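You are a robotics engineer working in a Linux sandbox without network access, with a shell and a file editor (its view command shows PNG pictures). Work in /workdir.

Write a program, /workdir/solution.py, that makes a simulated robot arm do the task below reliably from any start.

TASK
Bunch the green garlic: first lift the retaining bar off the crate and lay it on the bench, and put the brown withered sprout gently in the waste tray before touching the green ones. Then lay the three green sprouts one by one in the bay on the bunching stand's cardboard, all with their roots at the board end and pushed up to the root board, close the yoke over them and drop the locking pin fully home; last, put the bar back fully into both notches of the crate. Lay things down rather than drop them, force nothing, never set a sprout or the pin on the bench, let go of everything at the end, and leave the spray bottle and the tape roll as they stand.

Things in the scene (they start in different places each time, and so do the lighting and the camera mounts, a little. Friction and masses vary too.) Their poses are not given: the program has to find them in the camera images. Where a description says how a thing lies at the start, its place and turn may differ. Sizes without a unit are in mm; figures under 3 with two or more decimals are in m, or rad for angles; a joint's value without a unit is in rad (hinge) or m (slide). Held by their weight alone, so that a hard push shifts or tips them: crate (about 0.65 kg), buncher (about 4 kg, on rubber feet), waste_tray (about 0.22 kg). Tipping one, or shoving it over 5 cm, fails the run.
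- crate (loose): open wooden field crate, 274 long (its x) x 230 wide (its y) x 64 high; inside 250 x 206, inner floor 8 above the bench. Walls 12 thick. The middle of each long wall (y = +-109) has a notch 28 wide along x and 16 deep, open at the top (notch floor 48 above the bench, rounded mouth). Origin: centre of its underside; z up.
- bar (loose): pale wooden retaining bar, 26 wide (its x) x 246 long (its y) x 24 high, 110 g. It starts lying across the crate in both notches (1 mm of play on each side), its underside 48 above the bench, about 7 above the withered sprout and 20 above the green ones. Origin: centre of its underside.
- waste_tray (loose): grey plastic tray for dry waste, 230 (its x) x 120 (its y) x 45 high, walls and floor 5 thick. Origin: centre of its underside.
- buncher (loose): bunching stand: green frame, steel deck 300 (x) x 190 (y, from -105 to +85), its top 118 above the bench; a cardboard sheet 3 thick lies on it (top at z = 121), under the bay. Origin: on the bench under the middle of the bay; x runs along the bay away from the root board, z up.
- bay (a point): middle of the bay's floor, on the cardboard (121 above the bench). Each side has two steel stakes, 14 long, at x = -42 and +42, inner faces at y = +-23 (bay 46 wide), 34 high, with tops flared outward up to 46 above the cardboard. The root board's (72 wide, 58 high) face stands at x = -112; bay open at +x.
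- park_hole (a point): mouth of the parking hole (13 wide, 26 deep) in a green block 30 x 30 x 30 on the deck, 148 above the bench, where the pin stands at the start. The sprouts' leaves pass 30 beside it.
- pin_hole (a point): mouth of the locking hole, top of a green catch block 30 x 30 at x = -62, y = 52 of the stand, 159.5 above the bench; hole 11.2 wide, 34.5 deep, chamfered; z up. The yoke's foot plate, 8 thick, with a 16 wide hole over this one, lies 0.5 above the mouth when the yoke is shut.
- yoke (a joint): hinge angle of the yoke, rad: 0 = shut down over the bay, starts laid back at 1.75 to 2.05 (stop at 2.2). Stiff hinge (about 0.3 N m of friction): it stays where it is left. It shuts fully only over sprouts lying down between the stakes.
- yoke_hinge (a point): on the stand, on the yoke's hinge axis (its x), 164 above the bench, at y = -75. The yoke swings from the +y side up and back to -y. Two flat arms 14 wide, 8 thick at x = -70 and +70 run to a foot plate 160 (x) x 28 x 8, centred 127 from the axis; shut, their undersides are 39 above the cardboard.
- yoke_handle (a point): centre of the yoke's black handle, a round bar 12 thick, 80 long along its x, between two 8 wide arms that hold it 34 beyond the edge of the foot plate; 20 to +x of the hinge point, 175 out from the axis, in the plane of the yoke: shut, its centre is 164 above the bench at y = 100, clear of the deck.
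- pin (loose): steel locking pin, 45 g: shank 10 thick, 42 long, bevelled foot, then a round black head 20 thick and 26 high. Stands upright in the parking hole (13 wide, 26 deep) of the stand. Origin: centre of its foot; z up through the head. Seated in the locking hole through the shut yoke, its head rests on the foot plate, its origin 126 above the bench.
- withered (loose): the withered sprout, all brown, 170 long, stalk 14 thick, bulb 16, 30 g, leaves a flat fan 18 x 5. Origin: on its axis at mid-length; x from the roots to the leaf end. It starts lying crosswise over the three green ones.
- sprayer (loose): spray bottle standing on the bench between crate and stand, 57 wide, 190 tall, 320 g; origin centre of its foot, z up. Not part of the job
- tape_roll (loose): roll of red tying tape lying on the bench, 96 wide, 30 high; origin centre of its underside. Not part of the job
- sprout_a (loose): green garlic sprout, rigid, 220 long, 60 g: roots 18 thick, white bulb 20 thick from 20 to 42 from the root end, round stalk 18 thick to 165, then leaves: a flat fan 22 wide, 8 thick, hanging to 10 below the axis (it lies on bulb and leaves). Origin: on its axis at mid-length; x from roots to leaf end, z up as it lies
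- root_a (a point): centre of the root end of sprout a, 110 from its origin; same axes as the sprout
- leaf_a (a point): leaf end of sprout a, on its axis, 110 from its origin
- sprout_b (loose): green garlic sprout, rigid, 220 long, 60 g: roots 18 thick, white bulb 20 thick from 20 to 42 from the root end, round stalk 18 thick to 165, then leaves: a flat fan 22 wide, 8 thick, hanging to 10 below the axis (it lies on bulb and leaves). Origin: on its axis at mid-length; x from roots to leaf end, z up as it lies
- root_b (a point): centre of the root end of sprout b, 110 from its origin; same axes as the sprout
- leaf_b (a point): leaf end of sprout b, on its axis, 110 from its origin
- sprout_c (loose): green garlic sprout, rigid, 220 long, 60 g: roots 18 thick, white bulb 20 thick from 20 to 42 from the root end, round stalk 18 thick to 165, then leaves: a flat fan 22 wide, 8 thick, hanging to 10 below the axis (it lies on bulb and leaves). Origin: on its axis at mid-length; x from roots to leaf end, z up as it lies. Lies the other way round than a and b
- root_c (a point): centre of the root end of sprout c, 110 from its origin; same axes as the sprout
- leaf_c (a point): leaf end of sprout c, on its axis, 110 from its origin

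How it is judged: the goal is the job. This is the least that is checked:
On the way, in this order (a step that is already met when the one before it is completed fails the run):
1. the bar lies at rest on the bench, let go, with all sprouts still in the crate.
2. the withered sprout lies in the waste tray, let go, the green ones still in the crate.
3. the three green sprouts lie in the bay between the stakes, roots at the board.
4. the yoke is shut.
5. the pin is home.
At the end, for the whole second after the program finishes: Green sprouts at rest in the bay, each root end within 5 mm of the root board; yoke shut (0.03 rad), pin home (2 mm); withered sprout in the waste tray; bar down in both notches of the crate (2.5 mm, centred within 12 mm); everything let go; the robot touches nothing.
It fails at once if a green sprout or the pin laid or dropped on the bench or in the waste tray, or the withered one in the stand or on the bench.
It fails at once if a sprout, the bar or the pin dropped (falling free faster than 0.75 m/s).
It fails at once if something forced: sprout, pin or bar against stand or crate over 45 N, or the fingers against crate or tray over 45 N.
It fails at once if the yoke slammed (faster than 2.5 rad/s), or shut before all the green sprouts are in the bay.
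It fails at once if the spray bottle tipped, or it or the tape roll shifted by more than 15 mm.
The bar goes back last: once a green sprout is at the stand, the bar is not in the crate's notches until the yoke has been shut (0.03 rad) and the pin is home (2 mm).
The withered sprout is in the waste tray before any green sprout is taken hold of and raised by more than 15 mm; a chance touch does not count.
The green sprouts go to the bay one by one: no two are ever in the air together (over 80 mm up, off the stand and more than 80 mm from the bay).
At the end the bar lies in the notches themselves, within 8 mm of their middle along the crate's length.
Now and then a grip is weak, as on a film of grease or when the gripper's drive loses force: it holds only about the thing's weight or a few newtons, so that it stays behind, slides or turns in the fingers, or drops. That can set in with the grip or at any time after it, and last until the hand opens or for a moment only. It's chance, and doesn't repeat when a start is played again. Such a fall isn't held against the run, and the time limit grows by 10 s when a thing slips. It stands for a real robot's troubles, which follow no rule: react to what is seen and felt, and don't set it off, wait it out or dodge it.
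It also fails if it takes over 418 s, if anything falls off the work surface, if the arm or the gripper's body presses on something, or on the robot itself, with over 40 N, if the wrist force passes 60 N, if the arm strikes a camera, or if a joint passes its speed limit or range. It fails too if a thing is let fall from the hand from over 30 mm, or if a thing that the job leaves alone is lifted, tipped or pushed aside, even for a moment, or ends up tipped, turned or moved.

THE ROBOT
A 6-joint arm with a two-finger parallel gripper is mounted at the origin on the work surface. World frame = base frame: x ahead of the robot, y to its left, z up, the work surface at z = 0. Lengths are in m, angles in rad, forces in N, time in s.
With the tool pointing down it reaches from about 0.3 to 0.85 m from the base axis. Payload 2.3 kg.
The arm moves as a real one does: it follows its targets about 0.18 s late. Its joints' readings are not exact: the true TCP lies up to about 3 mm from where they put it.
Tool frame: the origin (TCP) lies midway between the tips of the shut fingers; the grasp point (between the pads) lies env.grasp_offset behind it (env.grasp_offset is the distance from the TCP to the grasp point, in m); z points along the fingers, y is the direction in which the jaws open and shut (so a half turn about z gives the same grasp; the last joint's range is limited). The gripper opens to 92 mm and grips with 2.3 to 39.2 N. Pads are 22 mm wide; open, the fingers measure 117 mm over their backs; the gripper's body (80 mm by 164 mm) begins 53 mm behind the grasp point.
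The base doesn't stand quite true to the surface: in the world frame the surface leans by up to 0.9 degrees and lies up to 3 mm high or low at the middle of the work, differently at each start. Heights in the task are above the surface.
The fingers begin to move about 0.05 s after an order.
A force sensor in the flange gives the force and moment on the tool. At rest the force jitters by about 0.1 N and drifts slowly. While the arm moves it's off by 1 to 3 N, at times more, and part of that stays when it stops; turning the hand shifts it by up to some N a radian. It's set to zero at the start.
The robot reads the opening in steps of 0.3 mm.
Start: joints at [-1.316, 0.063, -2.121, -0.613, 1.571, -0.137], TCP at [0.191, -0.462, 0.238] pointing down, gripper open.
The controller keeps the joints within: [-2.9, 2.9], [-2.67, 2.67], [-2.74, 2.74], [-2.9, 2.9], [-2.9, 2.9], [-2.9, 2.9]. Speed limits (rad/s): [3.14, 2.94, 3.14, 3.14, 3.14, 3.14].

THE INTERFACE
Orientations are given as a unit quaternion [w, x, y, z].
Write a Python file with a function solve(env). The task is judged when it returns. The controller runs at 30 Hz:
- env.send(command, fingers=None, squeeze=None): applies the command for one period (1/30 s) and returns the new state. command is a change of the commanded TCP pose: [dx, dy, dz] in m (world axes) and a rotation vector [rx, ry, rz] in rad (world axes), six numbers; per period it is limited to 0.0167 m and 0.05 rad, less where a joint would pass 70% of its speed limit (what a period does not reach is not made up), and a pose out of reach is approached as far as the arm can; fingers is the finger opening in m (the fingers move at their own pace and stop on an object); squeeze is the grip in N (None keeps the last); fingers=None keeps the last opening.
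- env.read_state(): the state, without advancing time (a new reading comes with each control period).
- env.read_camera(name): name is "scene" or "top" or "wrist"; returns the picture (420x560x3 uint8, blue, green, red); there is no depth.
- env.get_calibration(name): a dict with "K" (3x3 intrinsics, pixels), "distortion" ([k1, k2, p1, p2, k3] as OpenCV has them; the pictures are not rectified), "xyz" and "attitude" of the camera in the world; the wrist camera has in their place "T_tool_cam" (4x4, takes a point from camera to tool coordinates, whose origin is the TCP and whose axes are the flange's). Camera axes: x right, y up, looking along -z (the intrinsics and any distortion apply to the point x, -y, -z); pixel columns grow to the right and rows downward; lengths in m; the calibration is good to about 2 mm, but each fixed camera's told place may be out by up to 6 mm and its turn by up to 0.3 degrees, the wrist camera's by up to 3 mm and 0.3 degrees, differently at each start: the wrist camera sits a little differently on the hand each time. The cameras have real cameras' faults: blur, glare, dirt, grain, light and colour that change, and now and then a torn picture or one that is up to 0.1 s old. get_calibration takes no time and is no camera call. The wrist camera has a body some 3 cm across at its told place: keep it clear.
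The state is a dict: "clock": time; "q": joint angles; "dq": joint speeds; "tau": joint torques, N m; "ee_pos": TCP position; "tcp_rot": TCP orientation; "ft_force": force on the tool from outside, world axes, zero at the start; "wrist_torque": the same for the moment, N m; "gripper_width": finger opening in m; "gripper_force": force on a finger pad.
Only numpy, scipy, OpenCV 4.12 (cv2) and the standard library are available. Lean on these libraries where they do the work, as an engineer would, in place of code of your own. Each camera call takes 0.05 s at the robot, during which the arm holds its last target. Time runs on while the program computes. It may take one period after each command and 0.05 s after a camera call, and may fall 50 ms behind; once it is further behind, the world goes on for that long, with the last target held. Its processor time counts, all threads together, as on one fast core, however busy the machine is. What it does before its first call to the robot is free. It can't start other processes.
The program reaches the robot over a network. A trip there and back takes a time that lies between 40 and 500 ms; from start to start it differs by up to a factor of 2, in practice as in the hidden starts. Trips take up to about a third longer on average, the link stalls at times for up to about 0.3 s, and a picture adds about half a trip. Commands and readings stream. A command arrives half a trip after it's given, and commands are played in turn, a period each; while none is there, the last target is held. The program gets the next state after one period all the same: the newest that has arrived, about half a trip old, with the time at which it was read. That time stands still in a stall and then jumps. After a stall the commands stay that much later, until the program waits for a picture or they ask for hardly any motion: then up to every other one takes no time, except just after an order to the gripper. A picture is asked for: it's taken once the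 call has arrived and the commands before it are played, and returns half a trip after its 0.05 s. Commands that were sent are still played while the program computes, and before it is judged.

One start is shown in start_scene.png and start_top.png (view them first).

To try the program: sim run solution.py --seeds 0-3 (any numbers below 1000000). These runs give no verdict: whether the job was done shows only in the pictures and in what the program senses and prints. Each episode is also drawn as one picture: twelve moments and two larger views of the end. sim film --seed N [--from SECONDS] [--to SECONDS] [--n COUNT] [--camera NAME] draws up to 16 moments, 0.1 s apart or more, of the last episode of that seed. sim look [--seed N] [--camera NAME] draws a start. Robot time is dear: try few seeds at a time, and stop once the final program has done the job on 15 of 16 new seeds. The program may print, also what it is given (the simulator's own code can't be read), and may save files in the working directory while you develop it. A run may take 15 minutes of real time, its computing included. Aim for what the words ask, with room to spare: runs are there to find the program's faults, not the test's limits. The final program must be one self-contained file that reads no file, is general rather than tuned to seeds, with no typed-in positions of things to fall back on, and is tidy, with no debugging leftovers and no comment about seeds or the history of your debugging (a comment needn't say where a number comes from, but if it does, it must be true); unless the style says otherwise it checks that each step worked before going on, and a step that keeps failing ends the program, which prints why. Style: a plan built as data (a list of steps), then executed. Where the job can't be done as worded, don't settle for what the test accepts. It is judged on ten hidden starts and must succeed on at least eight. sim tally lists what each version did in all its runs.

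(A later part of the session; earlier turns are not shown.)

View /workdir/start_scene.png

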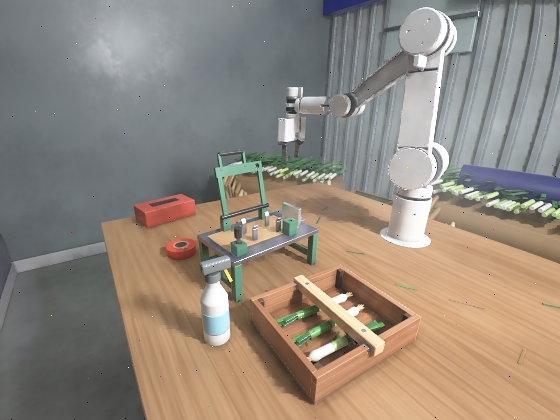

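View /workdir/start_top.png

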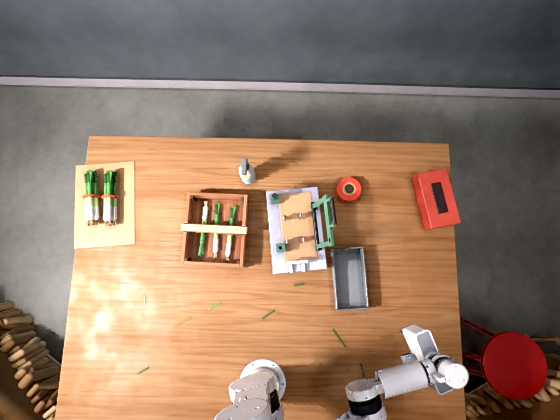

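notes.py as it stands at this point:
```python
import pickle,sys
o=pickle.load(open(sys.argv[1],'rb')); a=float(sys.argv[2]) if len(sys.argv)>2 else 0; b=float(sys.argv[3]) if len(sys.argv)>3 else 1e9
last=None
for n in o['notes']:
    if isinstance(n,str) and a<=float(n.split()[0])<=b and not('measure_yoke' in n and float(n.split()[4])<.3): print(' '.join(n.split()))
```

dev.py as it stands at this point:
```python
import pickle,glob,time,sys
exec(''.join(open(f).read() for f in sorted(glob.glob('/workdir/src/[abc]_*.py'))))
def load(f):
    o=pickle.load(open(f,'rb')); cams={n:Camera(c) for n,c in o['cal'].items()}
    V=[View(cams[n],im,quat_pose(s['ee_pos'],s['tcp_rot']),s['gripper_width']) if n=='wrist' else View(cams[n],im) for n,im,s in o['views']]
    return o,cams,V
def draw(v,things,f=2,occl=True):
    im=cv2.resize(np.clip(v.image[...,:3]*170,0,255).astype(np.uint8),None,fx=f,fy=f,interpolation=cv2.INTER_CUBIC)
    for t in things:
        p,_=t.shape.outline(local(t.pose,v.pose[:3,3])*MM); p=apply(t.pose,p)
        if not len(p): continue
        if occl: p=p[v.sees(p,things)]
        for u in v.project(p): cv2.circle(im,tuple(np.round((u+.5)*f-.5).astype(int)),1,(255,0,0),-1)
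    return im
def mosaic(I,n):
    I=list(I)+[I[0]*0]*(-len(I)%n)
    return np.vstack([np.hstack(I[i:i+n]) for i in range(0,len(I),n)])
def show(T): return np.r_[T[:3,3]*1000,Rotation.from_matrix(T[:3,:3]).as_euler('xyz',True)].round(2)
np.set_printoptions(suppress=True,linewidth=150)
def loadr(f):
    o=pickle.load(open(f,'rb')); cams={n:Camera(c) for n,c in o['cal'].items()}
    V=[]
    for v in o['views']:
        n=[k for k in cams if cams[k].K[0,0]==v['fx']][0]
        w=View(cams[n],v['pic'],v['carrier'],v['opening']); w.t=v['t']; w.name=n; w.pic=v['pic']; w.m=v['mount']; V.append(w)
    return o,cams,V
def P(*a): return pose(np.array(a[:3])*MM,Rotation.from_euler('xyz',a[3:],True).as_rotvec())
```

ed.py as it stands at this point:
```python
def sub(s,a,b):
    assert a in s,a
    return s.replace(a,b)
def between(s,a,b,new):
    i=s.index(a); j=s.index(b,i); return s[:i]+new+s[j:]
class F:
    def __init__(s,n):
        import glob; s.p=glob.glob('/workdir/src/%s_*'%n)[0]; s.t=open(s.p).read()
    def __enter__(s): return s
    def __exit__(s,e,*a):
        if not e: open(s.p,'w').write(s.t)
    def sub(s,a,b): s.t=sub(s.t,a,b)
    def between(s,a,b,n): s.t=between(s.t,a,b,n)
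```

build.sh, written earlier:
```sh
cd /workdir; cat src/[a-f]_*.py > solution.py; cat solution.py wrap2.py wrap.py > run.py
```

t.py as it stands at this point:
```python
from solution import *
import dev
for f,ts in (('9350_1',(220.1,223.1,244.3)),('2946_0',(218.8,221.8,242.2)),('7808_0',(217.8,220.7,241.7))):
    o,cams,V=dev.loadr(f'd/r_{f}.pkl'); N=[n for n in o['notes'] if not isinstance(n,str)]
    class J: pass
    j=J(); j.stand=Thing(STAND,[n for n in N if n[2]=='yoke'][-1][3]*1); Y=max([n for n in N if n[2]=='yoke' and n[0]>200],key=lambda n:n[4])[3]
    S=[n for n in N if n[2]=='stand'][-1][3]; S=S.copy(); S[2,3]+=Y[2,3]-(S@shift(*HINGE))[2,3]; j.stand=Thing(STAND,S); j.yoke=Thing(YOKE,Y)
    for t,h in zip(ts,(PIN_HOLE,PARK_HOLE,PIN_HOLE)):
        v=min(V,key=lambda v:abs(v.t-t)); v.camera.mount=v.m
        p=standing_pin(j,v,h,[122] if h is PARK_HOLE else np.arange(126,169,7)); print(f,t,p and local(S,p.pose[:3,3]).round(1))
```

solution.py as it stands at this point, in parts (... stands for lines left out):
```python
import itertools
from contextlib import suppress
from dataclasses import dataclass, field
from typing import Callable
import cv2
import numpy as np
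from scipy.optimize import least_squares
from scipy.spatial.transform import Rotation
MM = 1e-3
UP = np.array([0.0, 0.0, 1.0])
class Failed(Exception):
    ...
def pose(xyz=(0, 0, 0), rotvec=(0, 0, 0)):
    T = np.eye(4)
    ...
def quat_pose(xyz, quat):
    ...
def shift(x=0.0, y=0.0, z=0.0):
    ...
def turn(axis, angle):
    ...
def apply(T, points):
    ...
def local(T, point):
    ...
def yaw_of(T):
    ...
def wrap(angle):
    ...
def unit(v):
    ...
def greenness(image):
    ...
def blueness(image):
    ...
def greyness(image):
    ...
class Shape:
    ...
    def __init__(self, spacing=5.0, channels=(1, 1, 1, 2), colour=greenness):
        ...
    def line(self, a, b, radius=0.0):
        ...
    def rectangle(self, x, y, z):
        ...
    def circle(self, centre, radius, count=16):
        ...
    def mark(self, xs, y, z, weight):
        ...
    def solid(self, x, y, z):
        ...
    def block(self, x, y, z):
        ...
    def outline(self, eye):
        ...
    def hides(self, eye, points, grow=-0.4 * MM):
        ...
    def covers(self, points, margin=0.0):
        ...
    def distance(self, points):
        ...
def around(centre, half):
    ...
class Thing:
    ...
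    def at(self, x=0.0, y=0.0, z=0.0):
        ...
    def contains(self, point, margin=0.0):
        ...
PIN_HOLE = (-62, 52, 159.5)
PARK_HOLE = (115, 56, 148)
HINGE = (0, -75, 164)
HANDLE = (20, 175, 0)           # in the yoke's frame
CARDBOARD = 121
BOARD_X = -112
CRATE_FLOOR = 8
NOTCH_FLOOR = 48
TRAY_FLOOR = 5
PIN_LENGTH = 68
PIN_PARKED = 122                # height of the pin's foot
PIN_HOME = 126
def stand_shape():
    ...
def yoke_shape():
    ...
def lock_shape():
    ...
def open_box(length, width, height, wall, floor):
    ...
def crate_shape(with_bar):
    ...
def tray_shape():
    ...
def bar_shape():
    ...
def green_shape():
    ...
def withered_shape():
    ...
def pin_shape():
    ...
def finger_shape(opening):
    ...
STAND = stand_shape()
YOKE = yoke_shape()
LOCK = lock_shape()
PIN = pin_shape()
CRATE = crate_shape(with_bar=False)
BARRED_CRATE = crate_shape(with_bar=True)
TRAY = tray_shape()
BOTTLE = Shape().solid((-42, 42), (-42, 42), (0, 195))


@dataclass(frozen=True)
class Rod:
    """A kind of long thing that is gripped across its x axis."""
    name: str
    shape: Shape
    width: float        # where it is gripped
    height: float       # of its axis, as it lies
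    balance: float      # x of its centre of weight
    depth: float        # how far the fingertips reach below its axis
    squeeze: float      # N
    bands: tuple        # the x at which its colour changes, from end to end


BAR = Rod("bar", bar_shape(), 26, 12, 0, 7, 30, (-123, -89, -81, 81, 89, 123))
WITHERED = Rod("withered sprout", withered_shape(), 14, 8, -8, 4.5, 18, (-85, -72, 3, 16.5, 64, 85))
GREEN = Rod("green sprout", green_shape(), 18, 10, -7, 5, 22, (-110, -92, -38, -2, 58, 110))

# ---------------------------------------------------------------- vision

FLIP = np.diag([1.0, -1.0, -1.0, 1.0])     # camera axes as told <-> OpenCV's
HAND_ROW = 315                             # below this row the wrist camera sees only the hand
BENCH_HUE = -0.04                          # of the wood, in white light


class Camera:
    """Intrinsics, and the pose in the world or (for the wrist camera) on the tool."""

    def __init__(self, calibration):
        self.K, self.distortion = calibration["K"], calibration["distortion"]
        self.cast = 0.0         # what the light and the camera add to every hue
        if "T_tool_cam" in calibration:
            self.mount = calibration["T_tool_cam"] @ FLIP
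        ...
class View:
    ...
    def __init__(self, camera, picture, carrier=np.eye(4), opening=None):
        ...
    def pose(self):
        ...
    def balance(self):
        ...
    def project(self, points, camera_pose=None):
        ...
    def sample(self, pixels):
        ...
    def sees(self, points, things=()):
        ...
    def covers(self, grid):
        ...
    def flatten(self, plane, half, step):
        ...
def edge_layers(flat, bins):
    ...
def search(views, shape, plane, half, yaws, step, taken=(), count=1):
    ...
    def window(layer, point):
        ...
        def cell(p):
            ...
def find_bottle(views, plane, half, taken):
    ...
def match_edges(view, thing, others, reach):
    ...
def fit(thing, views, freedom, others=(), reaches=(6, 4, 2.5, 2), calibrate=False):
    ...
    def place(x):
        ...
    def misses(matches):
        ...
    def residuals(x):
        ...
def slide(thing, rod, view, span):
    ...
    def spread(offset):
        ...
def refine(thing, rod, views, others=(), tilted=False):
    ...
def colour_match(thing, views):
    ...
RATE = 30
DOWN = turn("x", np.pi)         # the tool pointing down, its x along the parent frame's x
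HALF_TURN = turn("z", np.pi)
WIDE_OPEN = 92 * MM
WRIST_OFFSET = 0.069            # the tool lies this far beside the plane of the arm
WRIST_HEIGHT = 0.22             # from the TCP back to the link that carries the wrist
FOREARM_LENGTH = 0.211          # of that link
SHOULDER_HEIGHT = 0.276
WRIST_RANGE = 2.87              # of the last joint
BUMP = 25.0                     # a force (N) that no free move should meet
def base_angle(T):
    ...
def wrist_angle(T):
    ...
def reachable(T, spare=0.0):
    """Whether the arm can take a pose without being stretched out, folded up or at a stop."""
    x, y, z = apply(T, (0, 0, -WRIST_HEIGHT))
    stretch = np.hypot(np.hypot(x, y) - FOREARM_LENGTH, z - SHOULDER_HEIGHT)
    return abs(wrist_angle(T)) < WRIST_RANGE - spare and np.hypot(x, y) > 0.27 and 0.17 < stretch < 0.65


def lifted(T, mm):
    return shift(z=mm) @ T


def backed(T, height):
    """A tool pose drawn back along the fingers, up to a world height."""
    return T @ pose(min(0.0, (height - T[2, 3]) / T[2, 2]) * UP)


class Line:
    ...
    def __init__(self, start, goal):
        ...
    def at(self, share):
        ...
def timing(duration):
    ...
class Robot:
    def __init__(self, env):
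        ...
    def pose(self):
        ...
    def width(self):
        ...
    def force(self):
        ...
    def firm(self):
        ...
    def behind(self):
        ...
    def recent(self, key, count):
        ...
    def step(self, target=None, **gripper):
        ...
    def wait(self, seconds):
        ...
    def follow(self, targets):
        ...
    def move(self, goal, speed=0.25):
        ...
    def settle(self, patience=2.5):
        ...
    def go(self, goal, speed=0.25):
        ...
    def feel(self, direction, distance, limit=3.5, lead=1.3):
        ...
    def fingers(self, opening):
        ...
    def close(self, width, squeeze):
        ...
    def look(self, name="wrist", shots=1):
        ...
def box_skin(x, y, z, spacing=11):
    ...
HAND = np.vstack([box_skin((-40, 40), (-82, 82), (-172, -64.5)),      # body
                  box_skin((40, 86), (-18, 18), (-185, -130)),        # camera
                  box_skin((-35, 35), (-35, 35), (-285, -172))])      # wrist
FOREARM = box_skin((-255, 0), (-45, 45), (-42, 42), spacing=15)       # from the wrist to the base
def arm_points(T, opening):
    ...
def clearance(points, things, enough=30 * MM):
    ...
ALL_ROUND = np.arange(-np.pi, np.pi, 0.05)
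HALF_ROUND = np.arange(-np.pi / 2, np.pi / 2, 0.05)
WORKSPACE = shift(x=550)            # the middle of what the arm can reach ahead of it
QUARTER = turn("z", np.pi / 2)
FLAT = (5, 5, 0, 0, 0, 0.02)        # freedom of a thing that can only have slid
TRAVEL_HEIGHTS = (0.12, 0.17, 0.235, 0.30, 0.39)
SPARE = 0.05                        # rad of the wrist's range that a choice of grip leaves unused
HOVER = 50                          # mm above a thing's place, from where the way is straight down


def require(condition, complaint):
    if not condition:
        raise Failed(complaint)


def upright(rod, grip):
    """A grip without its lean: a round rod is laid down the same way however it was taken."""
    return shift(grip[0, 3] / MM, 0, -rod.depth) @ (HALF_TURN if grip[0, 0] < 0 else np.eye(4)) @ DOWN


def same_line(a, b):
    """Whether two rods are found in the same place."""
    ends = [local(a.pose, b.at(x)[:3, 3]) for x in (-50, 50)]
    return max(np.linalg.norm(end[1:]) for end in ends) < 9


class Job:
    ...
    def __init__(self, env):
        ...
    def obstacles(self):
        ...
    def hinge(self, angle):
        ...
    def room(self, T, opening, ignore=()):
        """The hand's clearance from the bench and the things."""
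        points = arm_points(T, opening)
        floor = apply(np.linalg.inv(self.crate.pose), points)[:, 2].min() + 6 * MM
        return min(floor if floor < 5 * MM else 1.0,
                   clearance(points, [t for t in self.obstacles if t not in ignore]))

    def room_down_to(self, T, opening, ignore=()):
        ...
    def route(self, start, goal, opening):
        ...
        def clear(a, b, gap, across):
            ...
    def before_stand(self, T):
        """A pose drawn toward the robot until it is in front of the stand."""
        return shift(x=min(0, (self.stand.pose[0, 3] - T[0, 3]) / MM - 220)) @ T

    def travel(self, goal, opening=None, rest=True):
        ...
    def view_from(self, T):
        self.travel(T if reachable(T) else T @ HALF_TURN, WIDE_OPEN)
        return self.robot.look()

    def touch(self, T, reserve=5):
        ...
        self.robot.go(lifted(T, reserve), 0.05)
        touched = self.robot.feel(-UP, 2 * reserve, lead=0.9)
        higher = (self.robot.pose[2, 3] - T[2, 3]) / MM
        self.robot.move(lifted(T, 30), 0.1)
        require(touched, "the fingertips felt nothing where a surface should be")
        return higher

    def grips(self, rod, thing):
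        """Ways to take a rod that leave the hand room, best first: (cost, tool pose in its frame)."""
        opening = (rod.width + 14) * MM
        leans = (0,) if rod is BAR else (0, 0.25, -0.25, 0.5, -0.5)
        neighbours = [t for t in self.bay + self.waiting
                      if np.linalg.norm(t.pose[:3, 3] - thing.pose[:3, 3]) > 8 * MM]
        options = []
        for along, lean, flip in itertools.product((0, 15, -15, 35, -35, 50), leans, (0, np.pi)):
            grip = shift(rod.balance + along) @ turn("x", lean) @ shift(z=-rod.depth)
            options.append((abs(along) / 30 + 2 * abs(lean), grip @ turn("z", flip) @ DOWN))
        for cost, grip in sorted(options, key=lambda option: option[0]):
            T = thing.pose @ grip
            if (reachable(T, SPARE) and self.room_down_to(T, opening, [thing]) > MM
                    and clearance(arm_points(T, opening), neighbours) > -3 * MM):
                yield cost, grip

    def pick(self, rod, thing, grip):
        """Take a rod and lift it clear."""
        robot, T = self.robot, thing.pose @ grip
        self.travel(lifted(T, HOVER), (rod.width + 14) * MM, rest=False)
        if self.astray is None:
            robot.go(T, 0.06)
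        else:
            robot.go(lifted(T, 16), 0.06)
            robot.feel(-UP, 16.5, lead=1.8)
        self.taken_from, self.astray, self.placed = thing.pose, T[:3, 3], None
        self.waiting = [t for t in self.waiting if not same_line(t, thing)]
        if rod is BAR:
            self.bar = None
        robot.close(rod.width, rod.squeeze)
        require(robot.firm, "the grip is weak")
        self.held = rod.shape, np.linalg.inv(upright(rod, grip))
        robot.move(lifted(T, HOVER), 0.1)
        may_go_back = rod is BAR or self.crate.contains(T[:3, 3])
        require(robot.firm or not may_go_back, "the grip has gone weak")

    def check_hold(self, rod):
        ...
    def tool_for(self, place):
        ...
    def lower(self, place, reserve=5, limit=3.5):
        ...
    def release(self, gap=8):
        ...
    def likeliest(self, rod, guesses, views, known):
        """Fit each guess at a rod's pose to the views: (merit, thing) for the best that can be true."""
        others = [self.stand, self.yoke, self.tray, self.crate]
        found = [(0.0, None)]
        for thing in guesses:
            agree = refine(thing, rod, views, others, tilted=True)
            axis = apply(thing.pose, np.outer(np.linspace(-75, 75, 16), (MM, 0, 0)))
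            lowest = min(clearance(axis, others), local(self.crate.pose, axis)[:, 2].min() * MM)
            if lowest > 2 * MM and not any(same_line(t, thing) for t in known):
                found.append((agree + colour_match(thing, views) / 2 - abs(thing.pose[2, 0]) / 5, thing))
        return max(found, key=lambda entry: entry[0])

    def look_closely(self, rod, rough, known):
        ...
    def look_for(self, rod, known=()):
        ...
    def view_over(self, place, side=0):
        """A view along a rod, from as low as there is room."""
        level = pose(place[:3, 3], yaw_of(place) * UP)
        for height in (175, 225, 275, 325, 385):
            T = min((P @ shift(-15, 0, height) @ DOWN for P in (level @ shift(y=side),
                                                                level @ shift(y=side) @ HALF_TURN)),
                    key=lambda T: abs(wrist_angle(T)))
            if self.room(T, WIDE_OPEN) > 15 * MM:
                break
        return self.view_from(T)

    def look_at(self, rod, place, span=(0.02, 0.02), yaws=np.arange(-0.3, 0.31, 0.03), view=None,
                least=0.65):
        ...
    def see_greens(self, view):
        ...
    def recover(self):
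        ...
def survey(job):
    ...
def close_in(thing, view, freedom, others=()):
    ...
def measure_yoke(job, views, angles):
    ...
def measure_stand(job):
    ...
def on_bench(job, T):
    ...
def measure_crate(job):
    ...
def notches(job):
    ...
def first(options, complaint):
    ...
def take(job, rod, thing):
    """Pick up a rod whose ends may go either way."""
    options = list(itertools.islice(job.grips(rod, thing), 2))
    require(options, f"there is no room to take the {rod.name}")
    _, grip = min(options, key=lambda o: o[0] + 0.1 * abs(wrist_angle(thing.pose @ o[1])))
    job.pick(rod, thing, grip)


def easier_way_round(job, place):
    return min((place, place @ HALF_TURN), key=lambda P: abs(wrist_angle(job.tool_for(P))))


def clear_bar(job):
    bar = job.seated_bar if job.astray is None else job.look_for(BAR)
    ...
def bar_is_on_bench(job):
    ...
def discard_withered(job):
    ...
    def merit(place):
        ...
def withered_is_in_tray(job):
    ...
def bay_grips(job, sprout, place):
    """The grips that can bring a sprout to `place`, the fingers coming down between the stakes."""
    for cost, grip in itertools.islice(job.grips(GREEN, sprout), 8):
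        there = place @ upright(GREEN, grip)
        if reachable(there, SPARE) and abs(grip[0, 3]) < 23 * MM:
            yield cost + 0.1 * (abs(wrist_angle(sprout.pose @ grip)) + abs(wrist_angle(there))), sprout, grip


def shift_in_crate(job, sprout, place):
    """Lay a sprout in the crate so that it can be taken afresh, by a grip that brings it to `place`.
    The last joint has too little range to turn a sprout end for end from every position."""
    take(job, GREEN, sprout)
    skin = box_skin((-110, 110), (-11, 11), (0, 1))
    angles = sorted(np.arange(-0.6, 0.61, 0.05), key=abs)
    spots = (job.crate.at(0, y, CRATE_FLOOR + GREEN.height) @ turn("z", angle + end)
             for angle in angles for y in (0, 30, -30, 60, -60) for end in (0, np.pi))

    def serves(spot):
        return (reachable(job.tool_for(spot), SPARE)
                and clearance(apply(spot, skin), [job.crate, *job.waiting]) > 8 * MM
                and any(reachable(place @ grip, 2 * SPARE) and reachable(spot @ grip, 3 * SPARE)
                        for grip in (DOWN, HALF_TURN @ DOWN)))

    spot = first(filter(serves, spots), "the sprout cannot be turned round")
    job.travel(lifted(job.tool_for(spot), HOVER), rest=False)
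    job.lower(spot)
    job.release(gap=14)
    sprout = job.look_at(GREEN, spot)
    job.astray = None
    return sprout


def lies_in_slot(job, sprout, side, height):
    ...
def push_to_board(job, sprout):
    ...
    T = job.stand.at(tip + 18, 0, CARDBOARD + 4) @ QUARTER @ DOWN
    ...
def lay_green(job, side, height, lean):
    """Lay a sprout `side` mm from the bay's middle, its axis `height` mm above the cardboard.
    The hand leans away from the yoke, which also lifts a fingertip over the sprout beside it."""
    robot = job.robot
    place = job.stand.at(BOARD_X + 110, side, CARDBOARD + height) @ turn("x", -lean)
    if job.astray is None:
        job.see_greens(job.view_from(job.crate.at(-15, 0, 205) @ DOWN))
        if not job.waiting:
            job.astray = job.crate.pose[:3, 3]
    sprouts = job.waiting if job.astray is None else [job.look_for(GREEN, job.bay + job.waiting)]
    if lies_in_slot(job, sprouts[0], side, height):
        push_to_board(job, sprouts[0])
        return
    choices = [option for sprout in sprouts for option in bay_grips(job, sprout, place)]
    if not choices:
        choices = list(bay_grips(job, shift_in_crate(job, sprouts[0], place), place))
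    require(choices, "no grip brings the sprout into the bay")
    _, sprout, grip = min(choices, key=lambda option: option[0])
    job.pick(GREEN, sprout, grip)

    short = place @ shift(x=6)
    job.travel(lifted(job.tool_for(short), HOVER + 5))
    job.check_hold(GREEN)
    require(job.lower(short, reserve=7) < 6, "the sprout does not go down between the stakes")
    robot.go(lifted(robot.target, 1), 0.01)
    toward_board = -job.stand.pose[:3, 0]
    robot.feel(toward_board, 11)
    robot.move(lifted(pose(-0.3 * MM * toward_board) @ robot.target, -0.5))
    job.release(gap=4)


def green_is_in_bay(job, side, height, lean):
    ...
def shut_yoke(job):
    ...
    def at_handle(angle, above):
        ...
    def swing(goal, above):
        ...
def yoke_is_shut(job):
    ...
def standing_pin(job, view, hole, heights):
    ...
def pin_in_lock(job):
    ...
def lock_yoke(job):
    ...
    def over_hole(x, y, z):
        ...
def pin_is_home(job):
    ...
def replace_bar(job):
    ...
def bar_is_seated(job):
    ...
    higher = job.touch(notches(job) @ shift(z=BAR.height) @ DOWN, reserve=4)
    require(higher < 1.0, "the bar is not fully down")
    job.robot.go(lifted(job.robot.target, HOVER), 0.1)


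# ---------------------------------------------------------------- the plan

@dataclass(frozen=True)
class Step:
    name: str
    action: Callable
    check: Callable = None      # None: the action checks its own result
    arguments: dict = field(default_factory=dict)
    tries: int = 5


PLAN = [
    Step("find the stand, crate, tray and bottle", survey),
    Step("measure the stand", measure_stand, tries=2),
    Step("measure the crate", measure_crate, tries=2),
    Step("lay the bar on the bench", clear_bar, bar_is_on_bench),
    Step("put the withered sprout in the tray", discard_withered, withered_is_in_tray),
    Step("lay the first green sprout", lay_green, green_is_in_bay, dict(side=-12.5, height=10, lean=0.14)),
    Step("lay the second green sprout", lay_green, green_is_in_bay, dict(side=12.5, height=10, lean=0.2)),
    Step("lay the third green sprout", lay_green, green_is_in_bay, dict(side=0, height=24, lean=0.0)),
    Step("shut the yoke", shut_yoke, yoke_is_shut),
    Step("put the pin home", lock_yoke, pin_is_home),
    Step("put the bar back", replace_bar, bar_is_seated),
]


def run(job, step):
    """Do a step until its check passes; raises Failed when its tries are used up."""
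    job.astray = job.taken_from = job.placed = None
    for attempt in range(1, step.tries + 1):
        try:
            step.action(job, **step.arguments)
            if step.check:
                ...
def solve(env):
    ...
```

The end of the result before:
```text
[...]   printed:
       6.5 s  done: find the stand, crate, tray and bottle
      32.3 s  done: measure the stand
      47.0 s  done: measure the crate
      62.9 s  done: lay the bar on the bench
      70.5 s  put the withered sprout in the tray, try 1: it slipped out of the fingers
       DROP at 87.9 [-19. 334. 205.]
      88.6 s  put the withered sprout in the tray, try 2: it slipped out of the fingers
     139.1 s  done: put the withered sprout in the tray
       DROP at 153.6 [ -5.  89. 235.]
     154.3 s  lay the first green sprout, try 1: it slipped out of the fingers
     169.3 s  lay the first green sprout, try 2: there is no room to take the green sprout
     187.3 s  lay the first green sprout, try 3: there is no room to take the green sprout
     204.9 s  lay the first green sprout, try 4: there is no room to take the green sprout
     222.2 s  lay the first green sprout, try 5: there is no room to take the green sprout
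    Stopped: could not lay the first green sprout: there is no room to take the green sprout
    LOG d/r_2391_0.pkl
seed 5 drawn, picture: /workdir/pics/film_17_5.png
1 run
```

```bash
cd /workdir; python3 notes.py d/r_2784_0.pkl 50 112 | awk '!/likeliest/ || $5+0>0.6 || $6+0>0.5'| cut -c1-150; python3 notes.py d/r_2391_0.pkl 88 170 | awk '!/likeliest/ || $6+0>0.52'| cut -c1-150; python3 - <<'E'
from dev import *
I=[]
for f,ts in (('2784_0',(62,107,110)),('2391_0',(94,103,112,158,164,169))):
    o,cams,V=loadr(f'd/r_{f}.pkl')
    for t in ts:
        v=min(V,key=lambda v:abs(v.t-t)); im=v.pic.copy(); cv2.putText(im,'%s %.1f'%(f,v.t),(10,30),0,1,(0,255,255),2); I.append(im)
cv2.imwrite('d/w.png',mosaic(I,3))
E
```

View /workdir/d/w.png

```text
59.7 search bar [0.67, 0.43, 0.39, 0.36, 0.32]
59.7 search bar [0.66, 0.41, 0.37, 0.35, 0.33]
59.7 search bar [0.46, 0.33, 0.33, 0.28, 0.27]
59.7 search bar [0.61, 0.49, 0.38, 0.34, 0.34]
59.7 search bar [0.63, 0.47, 0.37, 0.37, 0.33]
59.7 search bar [0.45, 0.36, 0.32, 0.3, 0.29]
59.7 refine likeliest bar 0.89 [529.9 244.3 75.9 -0. -0.5 83.9] d [ 8.8 8. 56.6 -0. -0.5 0.3]
59.7 refine likeliest bar 0.89 [529.9 244.5 75.8 -0. -0.1 83.9] d [-8.6 3. 17.5 -0. -0.1 0.3]
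59.7 refine likeliest bar 0.89 [529.9 244.4 75.9 -0. -0.3 83.9] d [ -4.3 -8.6 -68.4 -0. -0.3 0.3]
59.7 refine likeliest bar 0.69 [525.4 202.9 76.3 -0. -0.4 83.9] d [-16.9 0.5 57. -0. -0.4 0.3]
59.7 refine likeliest bar 0.89 [529.9 244.4 75.9 -0. -0.3 83.9] d [-2.4 0.7 17.6 -0. -0.3 0.3]
59.7 refine likeliest bar 0.75 [530.7 251.6 75.5 0. 0.3 83.8] d [-19. -2. -68.8 0. 0.3 0.3]
68.1 search bar [0.72, 0.36]
68.1 refine likeliest bar 0.91 [529.9 244.2 76.1 -0. 0. 83.9] d [-0.1 0. 0.1 -0. 0.5 -0. ]
68.1 refine likeliest bar 0.91 [529.9 244.2 76.1 -0. 0. 83.9] d [-0.1 0. 0.1 -0. 0.5 -0. ]
68.1 refine likeliest bar 0.91 [529.9 244.2 76.1 -0. 0. 83.9] d [-0.1 0. 0.2 -0. 9. -0. ]
68.1 refine likeliest bar 0.91 [529.9 244.2 76.1 -0. 0. 83.9] d [-0.2 0. 0.1 0. -8.1 -0. ]
68.1 refine likeliest bar 0.91 [529.9 244.2 76.1 -0. 0. 83.9] d [-0.1 0. 10.1 -0. 0.5 -0. ]
68.1 refine likeliest bar 0.91 [529.9 244.2 76.1 0. -0. 83.9] d [ 1.4 0. 10.1 -0. 9. -0. ]
68.1 refine likeliest bar 0.91 [529.9 244.2 76.1 -0. 0. 83.9] d [-1.7 0. 10. 0. -8.1 -0. ]
68.1 refine likeliest bar 0.91 [529.9 244.2 76.1 -0. 0. 83.9] d [-0.1 0. -9.9 -0. 0.5 -0. ]
68.1 refine likeliest bar 0.91 [529.9 244.2 76.1 -0. 0. 83.9] d [-1.6 0. -9.7 -0. 9. -0. ]
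68.1 refine likeliest bar 0.91 [529.9 244.2 76.1 -0. 0. 83.9] d [ 1.3 0. -9.8 0. -8.1 -0. ]
76.1 feel pick False went 16.6 of 16.5 stand [-11.3 338.5 62.7] crate [-46.6 4.6 65.3]
76.7 close 25.9 q6 -1.15 est -1.15
80.8 fit <genexpr> bar 0.84 [373.4 276. 65.9 0.1 1.5 84.1] d [ 0.2 0.3 -0.1 -0. 1.7 -0. ]
86.2 feel lower True went 8.9 of 9.0 stand [-169.1 357.3 -1. ] crate [-204.7 20.1 1.4]
90.2 search bar [0.62, 0.25]
90.2 refine look_at bar 0.77 [374. 276.1 15.9 0.1 -0.2 84.2] d [ 0.3 0. 0. -0. 0. 0.1]
90.2 refine look_at bar 0.41 [355.7 278.5 16. 0.1 -0.2 91. ] d [ 0.7 -1.1 0. 0. 0. -0. ]
93.0 search green [0.82, 0.81, 0.78]
93.0 refine see_greens green sprout 0.57 [577.4 235.1 21.3 0.2 0.2 -8.8] d [-0.1 -1.7 -0. 0. 0. -0.6]
93.0 refine see_greens green sprout 0.64 [579.3 287.4 21.5 0.2 0.1 -4. ] d [ 0.4 0.6 -0. 0. 0. 1.3]
93.0 refine see_greens green sprout 0.76 [578.2 184.8 21.2 -0.2 -0.1 175.5] d [ 0.2 -0.4 0. 0. 0. -1.5]
93.0 search wit [0.41, 0.19]
93.0 refine look_at withered sprout 0.73 [567.7 236.4 37.3 0.1 -0.2 91.4] d [-0.9 -0.9 -0. 0. 0. 0.4]
93.0 refine look_at withered sprout 0.34 [578.1 276.1 37.4 0.2 -0.1 76.9] d [ 5.2 0.8 0. -0. 0. -0.4]
97.2 close 13.6 q6 -1.33 est -1.33
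110.6 search wit [0.44, 0.34, 0.31, 0.3, 0.28]
110.6 search wit [0.43, 0.3, 0.3, 0.3, 0.29]
110.6 search wit [0.36, 0.3, 0.29, 0.28, 0.28]
110.6 search wit [0.44, 0.41, 0.33, 0.32, 0.3]
110.6 search wit [0.44, 0.41, 0.31, 0.31, 0.3]
110.6 search wit [0.39, 0.36, 0.36, 0.35, 0.32]
110.6 refine likeliest withered sprout 0.69 [253.7 36. 11.9 -0. 0.6 81.7] d [ 0.6 0.4 -3.4 -0. 0.6 -1.8]
110.6 refine likeliest withered sprout 0.62 [259.5 30.7 29.7 -0. 4.7 83.2] d [ 6.6 7.2 -28.6 -0. 4.7 -0.4]
110.6 refine likeliest withered sprout 0.69 [253.7 36. 11.9 -0. 0.6 81.7] d [ 0.6 0.4 -3.4 -0. 0.6 -1.8]
110.6 refine likeliest withered sprout 0.84 [430.2 -8.5 12.7 0. -0.2 -6. ] d [11.3 -0.9 -2.6 0. -0.2 -0.8]
110.6 refine likeliest withered sprout 0.51 [264. 26. 42.6 -0. 4.3 83.3] d [ 8.1 5.9 -15.7 -0. 4.3 -0.2]
110.6 refine likeliest withered sprout 0.54 [ 393.2 -121. 126.4 -0.1 -2.1 -94.7] d [ 3.9 -4.4 -17.9 -0.1 -2.1 2.3]
95.7 search wit [0.13, 0.12]
103.1 search wit [0.45, 0.43, 0.43, 0.42, 0.42]
103.1 search wit [0.43, 0.41, 0.41, 0.4, 0.4]
103.1 search wit [0.53, 0.45, 0.41, 0.4, 0.39]
103.1 search wit [0.43, 0.42, 0.42, 0.41, 0.4]
103.1 search wit [0.41, 0.4, 0.4, 0.39, 0.39]
103.1 search wit [0.5, 0.44, 0.42, 0.39, 0.39]
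103.1 refine likeliest withered sprout 0.69 [629.9 230.9 42.1 0. -2.4 89.3] d [-6.2 2.6 26.7 0. -2.4 -0. ]
103.1 refine likeliest withered sprout 0.68 [630. 231.1 42.6 0. -1.9 89.3] d [ 3. -0.3 -15.8 0. -1.9 -0. ]
103.1 refine likeliest withered sprout 0.69 [630. 231.2 41.9 0. -1.7 89.3] d [ 0.1 -0.4 26.5 0. -1.7 -0. ]
103.1 refine likeliest withered sprout 0.53 [541.8 196.9 17.6 0.3 -5.9 -1.1] d [ -4.2 -7. -40.9 0.3 -5.9 -4.5]
103.1 refine likeliest withered sprout 0.68 [630. 231.2 42.8 0. -1.9 89.3] d [ 0.1 -0.4 -15.6 0. -1.9 -0. ]
111.9 search wit [0.4, 0.25]
111.9 refine likeliest withered sprout 0.66 [629.6 231.7 40. 0. -2.1 89.2] d [-1.3 0.3 -2.1 -0. 0.3 -0. ]
111.9 refine likeliest withered sprout 0.66 [629.7 231.7 40. 0. -2.2 89.3] d [ 0.7 0.3 -2.2 -0. 0.2 -0. ]
111.9 refine likeliest withered sprout 0.65 [629.7 231.7 40. 0. -2.2 89.2] d [ 0.3 0.3 -2.3 -0. 8.8 -0. ]
111.9 refine likeliest withered sprout 0.67 [629.7 231.7 40. 0. -2.1 89.2] d [ 1. 0.3 -2.1 0. -8.2 -0. ]
111.9 refine likeliest withered sprout 0.66 [629.6 231.7 40.1 0. -2.1 89.3] d [ 0.7 0.3 7.9 -0. 0.3 -0. ]
111.9 refine likeliest withered sprout 0.66 [629.7 231.7 39.9 0. -2.2 89.2] d [ 1.8 0.3 7.5 -0. 8.8 -0. ]
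111.9 refine likeliest withered sprout 0.66 [629.7 231.7 40. 0. -2. 89.2] d [-0.5 0.3 7.8 0. -8.2 -0. ]
111.9 refine likeliest withered sprout 0.66 [629.6 231.7 40. 0. -2.1 89.2] d [ 0.6 0.3 -12.1 -0. 0.3 -0. ]
111.9 refine likeliest withered sprout 0.66 [629.7 231.7 40. 0. -2.2 89.3] d [ -1.2 0.3 -12.1 -0. 8.8 -0. ]
111.9 refine likeliest withered sprout 0.66 [629.6 231.6 40.1 0. -1.9 89.2] d [ 2.4 0.3 -11.9 0. -8.1 -0. ]
119.4 feel pick False went 16.7 of 16.5 stand [ 33.1 338.3 34.3] crate [37.7 -4.3 31.4]
119.9 close 13.3 q6 -1.33 est -1.33
129.9 fit <genexpr> wit 0.87 [ 400.8 -338.5 62.1 0.2 0.5 -4.9] d [-0.3 0.6 0.3 -0. 0.5 -0.1]
135.1 feel lower True went 7.8 of 10.0 stand [-139.1 -247.2 7. ] crate [-166.3 -579.5 4.5]
139.1 search wit [0.36, 0.29]
139.1 refine look_at withered sprout 0.68 [ 401.4 -339.1 11.7 0.2 -0. -4.9] d [ 0.4 -0.1 -0. -0. 0. -0.1]
139.1 refine look_at withered sprout 0.46 [ 406. -350.6 11.7 0.2 -0. -4.1] d [17.9 0.8 -0. 0. 0. 0.7]
145.4 search green [0.92, 0.9, 0.9]
145.4 refine see_greens green sprout 0.63 [592.5 228. 21.4 0.2 0. -6.4] d [ 0.5 -0.1 0. 0. 0. -0.8]
145.4 refine see_greens green sprout 0.76 [589. 178.9 21.2 -0.2 -0. 177.7] d [-1.7 -0.5 0. 0. 0. -1.9]
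145.4 refine see_greens green sprout 0.64 [597.8 282.4 21.6 0.2 0. -6.2] d [ 0.7 0.4 0. 0. 0. -0.6]
150.2 close 17.5 q6 0.37 est 0.37
161.4 search green [0.85, 0.63, 0.61, 0.6, 0.53]
161.4 search green [0.81, 0.63, 0.63, 0.61, 0.53]
161.4 search green [0.77, 0.76, 0.62, 0.61, 0.59]
161.4 search green [0.88, 0.62, 0.59, 0.53, 0.53]
161.4 search green [0.87, 0.64, 0.59, 0.52, 0.52]
161.4 search green [0.76, 0.68, 0.54, 0.51, 0.51]
161.4 refine likeliest green sprout 0.71 [585.5 46.1 11.4 0. -0.4 -35.3] d [ 0.6 0.3 -6.1 0. -0.4 -1.4]
161.4 refine likeliest green sprout 0.60 [ 463.4 -287. 13.2 -1.1 14. 177.2] d [ 8. 5.4 -4.2 -1.1 14. -8.6]
161.4 refine likeliest green sprout 0.68 [586. 44.3 16.8 0.1 -5.6 -36.5] d [ -8.8 9.9 -41.7 0.1 -5.6 -2.6]
161.4 refine likeliest green sprout 0.79 [ 467.6 -185.3 114.9 -0. -10.6 -128.1] d [ 15. -3.6 -29.6 -0. -10.6 0.3]
161.4 refine likeliest green sprout 0.70 [585.5 45.8 12. 0. -0.9 -35.4] d [-1.7 -1.5 -5.4 0. -0.9 -1.5]
161.4 refine likeliest green sprout 0.56 [589.8 43.2 32.5 0. -14.4 -33.9] d [ -2.5 2. -25.9 0. -14.4 -0. ]
161.4 refine likeliest green sprout 0.53 [601.1 29.3 97.5 -0. -0.4 -33.2] d [ 0.4 1.6 -47. -0. -0.4 0.7]
161.4 refine likeliest green sprout 0.53 [600.8 29.5 97.3 -0. 0.1 -33. ] d [ 19.3 10.6 -47.1 -0. 0.1 -7.7]
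169.3 search green [0.93, 0.56]
169.3 refine likeliest green sprout 0.71 [587. 47.1 13.1 -0. -4.2 -33.4] d [ 0.6 -0.3 1.7 0. -3.8 -0.4]
169.3 refine likeliest green sprout 0.72 [586.9 47.1 13.2 -0.1 -4.3 -33.5] d [ 0.6 1.7 1.8 -0.1 -3.9 1.8]
169.3 refine likeliest green sprout 0.72 [587. 47. 13.4 -0.2 -4.5 -33.5] d [1. 1.7 1.9 0.1 4.5 1.8]
169.3 refine likeliest green sprout 0.71 [587. 47.1 13.1 0.1 -4.2 -33.4] d [ 0.4 1.7 1.8 -0.2 -12.3 1.9]
169.3 refine likeliest green sprout 0.72 [586.9 47.2 12.9 -0.1 -4. -33.4] d [ 0.6 1.7 11.6 -0.1 -3.6 1.9]
169.3 refine likeliest green sprout 0.72 [586.9 47.2 12.8 -0.2 -3.9 -33.3] d [ 2.3 1.8 11.3 0.1 5.1 1.9]
169.3 refine likeliest green sprout 0.71 [586.9 47.3 12.6 0.1 -3.6 -33.3] d [ -1.2 1.8 11.2 -0.2 -11.8 2. ]
169.3 refine likeliest green sprout 0.71 [587. 47.1 13.2 -0.1 -4.3 -33.4] d [ 0.6 1.7 -8.2 -0.1 -3.9 1.9]
169.3 refine likeliest green sprout 0.72 [587. 47.1 13.2 -0.2 -4.4 -33.4] d [-0.6 1.7 -8.2 0.1 4.6 1.9]
169.3 refine likeliest green sprout 0.72 [586.9 47.2 12.8 0.1 -3.9 -33.3] d [ 1.8 1.8 -8.3 -0.2 -12.1 2. ]
```

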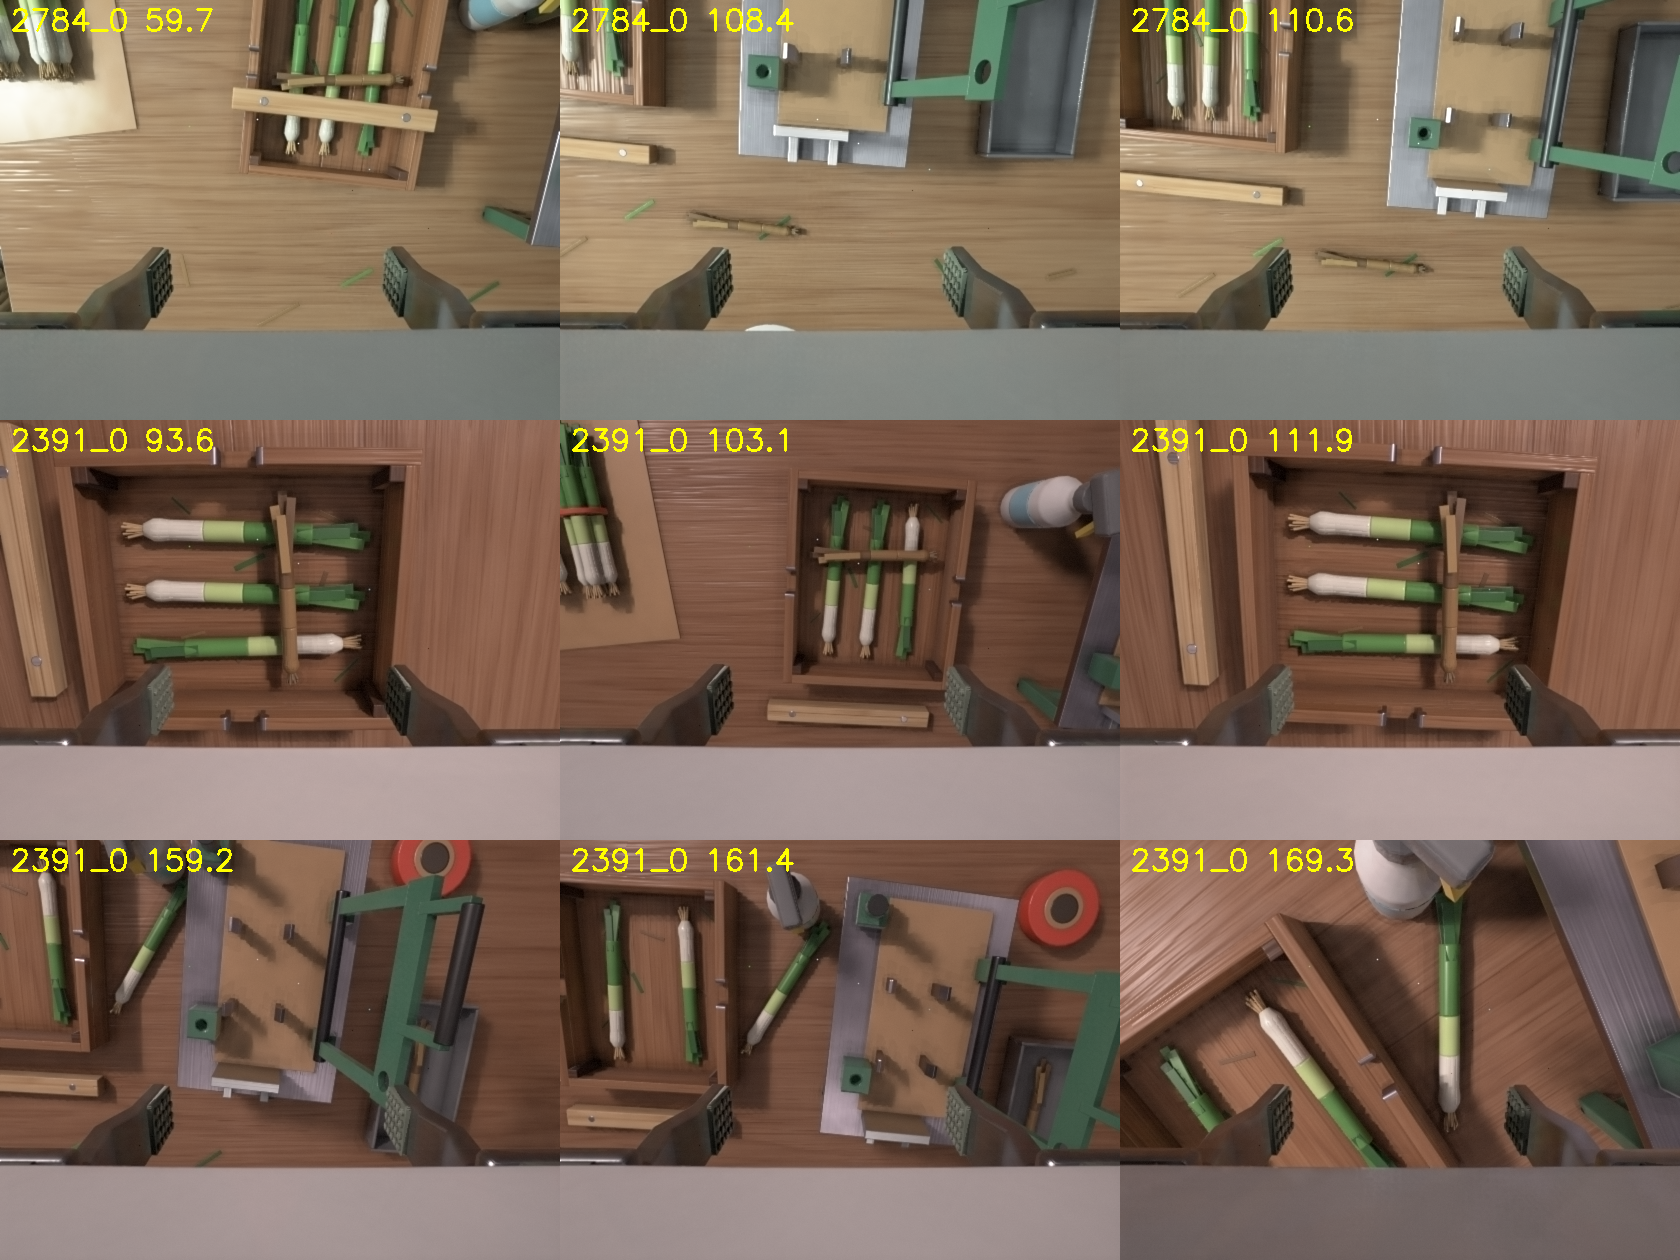

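```bash
cd /workdir; python3 - <<'E'
from ed import *
with F('d') as f:
    f.between("    x, y, z = apply(T, (0, 0, -WRIST_HEIGHT))\n    stretch","def lifted",'''    x, y, z = apply(T, (0, 0, -WRIST_HEIGHT))
    stretch = np.hypot(np.hypot(x, y) - FOREARM_LENGTH, z - SHOULDER_HEIGHT)
    return abs(wrist_angle(T)) < WRIST_RANGE - spare and np.hypot(x, y) > 0.30 and 0.16 < stretch < 0.65


def within_reach(T):
    """The pose itself or the nearest on its way out from the base, or in to it, that is in reach."""
    outward = unit(T[:3, 3] * (1, 1, 0))
    options = (pose(d * outward) @ T @ flip
               for d in sorted(np.arange(-0.15, 0.16, 0.03), key=abs) for flip in (np.eye(4), HALF_TURN))
    return next(filter(reachable, options), T)


''')
with F('e') as f:
    f.sub("self.travel(T if reachable(T) else T @ HALF_TURN, WIDE_OPEN)","self.travel(within_reach(T), WIDE_OPEN)")
    f.sub("return shift(x=min(0, (self.stand.pose[0, 3] - T[0, 3]) / MM - 220)) @ T","return pose((min(0, max(self.stand.pose[0, 3] - 0.21, 0.33) - T[0, 3]), 0, 0)) @ T")
    f.between("def upright","def same_line",'''@dataclass(frozen=True)
class Grip:
    """A way to take a rod."""
    rod: Rod
    along: float    # mm from its centre of weight
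    lean: float     # of the hand, round the rod
    pitch: float    # of the hand, along the rod
    flip: float     # 0 or a half turn of the hand

    @property
    def cost(self):
        return abs(self.along) / 30 + 2 * abs(self.lean) + 5 * abs(self.pitch)

    @property
    def taking(self):
        """The tool pose in the rod's frame."""
        return turn("x", self.lean) @ self.holding

    @property
    def holding(self):
        """The same without the lean: a round rod is laid down alike however it was taken."""
        return (shift(self.rod.balance + self.along) @ turn("y", self.pitch)
                @ shift(z=-self.rod.depth) @ turn("z", self.flip) @ DOWN)


''')
    f.between("    def grips","        self.travel(lifted(T, HOVER), (rod.width",'''    def grips(self, rod, thing):
        """The ways to take a rod that leave the hand room, best first."""
        opening = (rod.width + 14) * MM
        leans = (0,) if rod is BAR else (0, 0.17, -0.17, 0.35, -0.35, 0.55, -0.55)
        alongs = [x for x in (0, 15, -15, 30, -30, 45, -45, 58, -58) if abs(x) < 0.55 * rod.bands[-1]]
        neighbours = [t for t in self.bay + self.waiting if not same_line(t, thing)]
        options = itertools.product(alongs, leans, (0, 0.3, -0.3), (0, np.pi))
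        for grip in sorted((Grip(rod, *option) for option in options), key=lambda grip: grip.cost):
            T = thing.pose @ grip.taking
            if (reachable(T, SPARE) and self.room(T, opening, [thing]) > MM
                    and clearance(arm_points(T, opening), neighbours) > -3 * MM
                    and self.room_down_to(T, opening, [thing]) > MM):
                yield grip

    def pick(self, thing, grip):
        """Take a rod and lift it clear."""
        robot, rod, T = self.robot, grip.rod, thing.pose @ grip.taking
''')
    f.sub("np.linalg.inv(upright(rod, grip))","np.linalg.inv(grip.holding)")
    f.sub('''                found.append((agree + colour''','''                agree *= min(1.0, np.mean([view.sees(axis, others) for view in views]) / 0.7)
                found.append((agree + colour''')
    f.sub("floor = apply(np.linalg.inv(self.crate.pose), points)[:, 2].min() + 6 * MM\n        return min(floor if floor < 5 * MM else 1.0,\n                   clearance(points, [t for t in self.obstacles if t not in ignore]))",
      "if local(self.crate.pose, points)[:, 2].min() < -FINGERTIP_SLACK:\n            return -1.0\n        return clearance(points, [t for t in self.obstacles if t not in ignore])")
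    f.sub("HOVER = 50 ","FINGERTIP_SLACK = 7                 # mm: fingertips that would be lower stop on the bench first\nHOVER = 50 ")
    f.sub('''        """The hand's clearance from the bench and the things."""''','''        """The hand's clearance from the things; negative if it is in one, or in the bench."""''')
    f.sub("if self.room(T, WIDE_OPEN) > 15 * MM:","if self.room(within_reach(T), WIDE_OPEN) > 15 * MM:")
with F('f') as f:
    f.between("    _, grip = min(options, key=lambda o","def easier",'''    job.pick(thing, min(options, key=lambda g: g.cost + 0.1 * abs(wrist_angle(thing.pose @ g.taking))))


''')
    f.between("    for cost, grip in itertools.islice(job.grips(GREEN","def shift_in",'''    for grip in itertools.islice(job.grips(GREEN, sprout), 8):
        here, there = sprout.pose @ grip.taking, place @ grip.holding
        if reachable(there, SPARE) and abs(grip.along) <= 15 and not grip.pitch:
            yield grip.cost + 0.1 * (abs(wrist_angle(here)) + abs(wrist_angle(there))), sprout, grip


''')
    f.sub("job.pick(GREEN, sprout, grip)","job.pick(sprout, grip)")
    f.sub("        return (reachable(job.tool_for(spot), SPARE)\n","        return (reachable(job.tool_for(spot), SPARE) and job.room(job.tool_for(spot), 34 * MM) > MM\n")
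E
sh build.sh; cat > t.py <<'E'
from solution import *
import dev,time
def mk(f):
    o,cams,V=dev.loadr(f'd/r_{f}.pkl'); N=[n for n in o['notes'] if not isinstance(n,str)]
    j=Job.__new__(Job); last=lambda k:[n for n in N if n[2]==k][-1][3]
    j.stand=Thing(STAND,last('stand')); j.crate=Thing(CRATE,last('bcrate')); j.tray=Thing(TRAY,last('tray')); j.yoke=Thing(YOKE,max([n for n in N if n[2]=='yoke' and n[0]<60],key=lambda n:n[4])[3])
    j.bottle=find_bottle(V[:2],pose((j.stand.pose[:3,3]+j.crate.pose[:3,3])/2),(.3,.15),[j.stand,j.crate,j.tray]); j.bar=None; j.bay=[]; j.waiting=[]; j.held=None
    return j
for f,rod,T in (('2784_0',WITHERED,dev.P(253.7,36,11.9,0,0,81.7)),('2391_0',GREEN,dev.P(587,47,13.2,0,-4.2,-33.4))):
    j=mk(f); t=time.time(); print(dev.show(j.bottle.pose),[(g.along,g.lean,g.pitch,g.flip) for g in itertools.islice(j.grips(rod,Thing(rod.shape,T)),4)],time.time()-t)
    for y in range(95,230,25):
        th=Thing(GREEN.shape,j.stand.at(0,y,10)); t=time.time(); print(y,local(j.crate.pose,th.pose[:3,3]).round(),[(g.along,g.lean,g.pitch,g.flip) for g in itertools.islice(j.grips(GREEN,th),1)],round(time.time()-t,1))
E
python3 t.py
```

```text
[661.57  46.49  -0.13   0.     0.     0.  ] [(45, 0.55, 0, 0), (45, 0.55, 0, 3.141592653589793), (15, 0.55, 0.3, 0), (15, 0.55, 0.3, 3.141592653589793)] 0.09922361373901367
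95 [ -30. -239.   12.] [] 0.4
120 [ -31. -214.   12.] [] 0.4
145 [ -31. -189.   12.] [] 0.3
170 [ -32. -164.   12.] [(0, 0, 0, 0)] 0.0
195 [ -32. -139.   12.] [] 0.3
220 [ -33. -114.   12.] [] 0.3
[698.68  21.81  -0.17   0.     0.     0.  ] [] 0.4871561527252197
95 [  -9. -245.    5.] [] 0.2
120 [  -7. -220.    5.] [] 0.2
145 [  -6. -196.    5.] [] 0.2
170 [  -5. -171.    5.] [] 0.2
195 [  -3. -146.    5.] [] 0.2
220 [  -2. -121.    5.] [] 0.2
```

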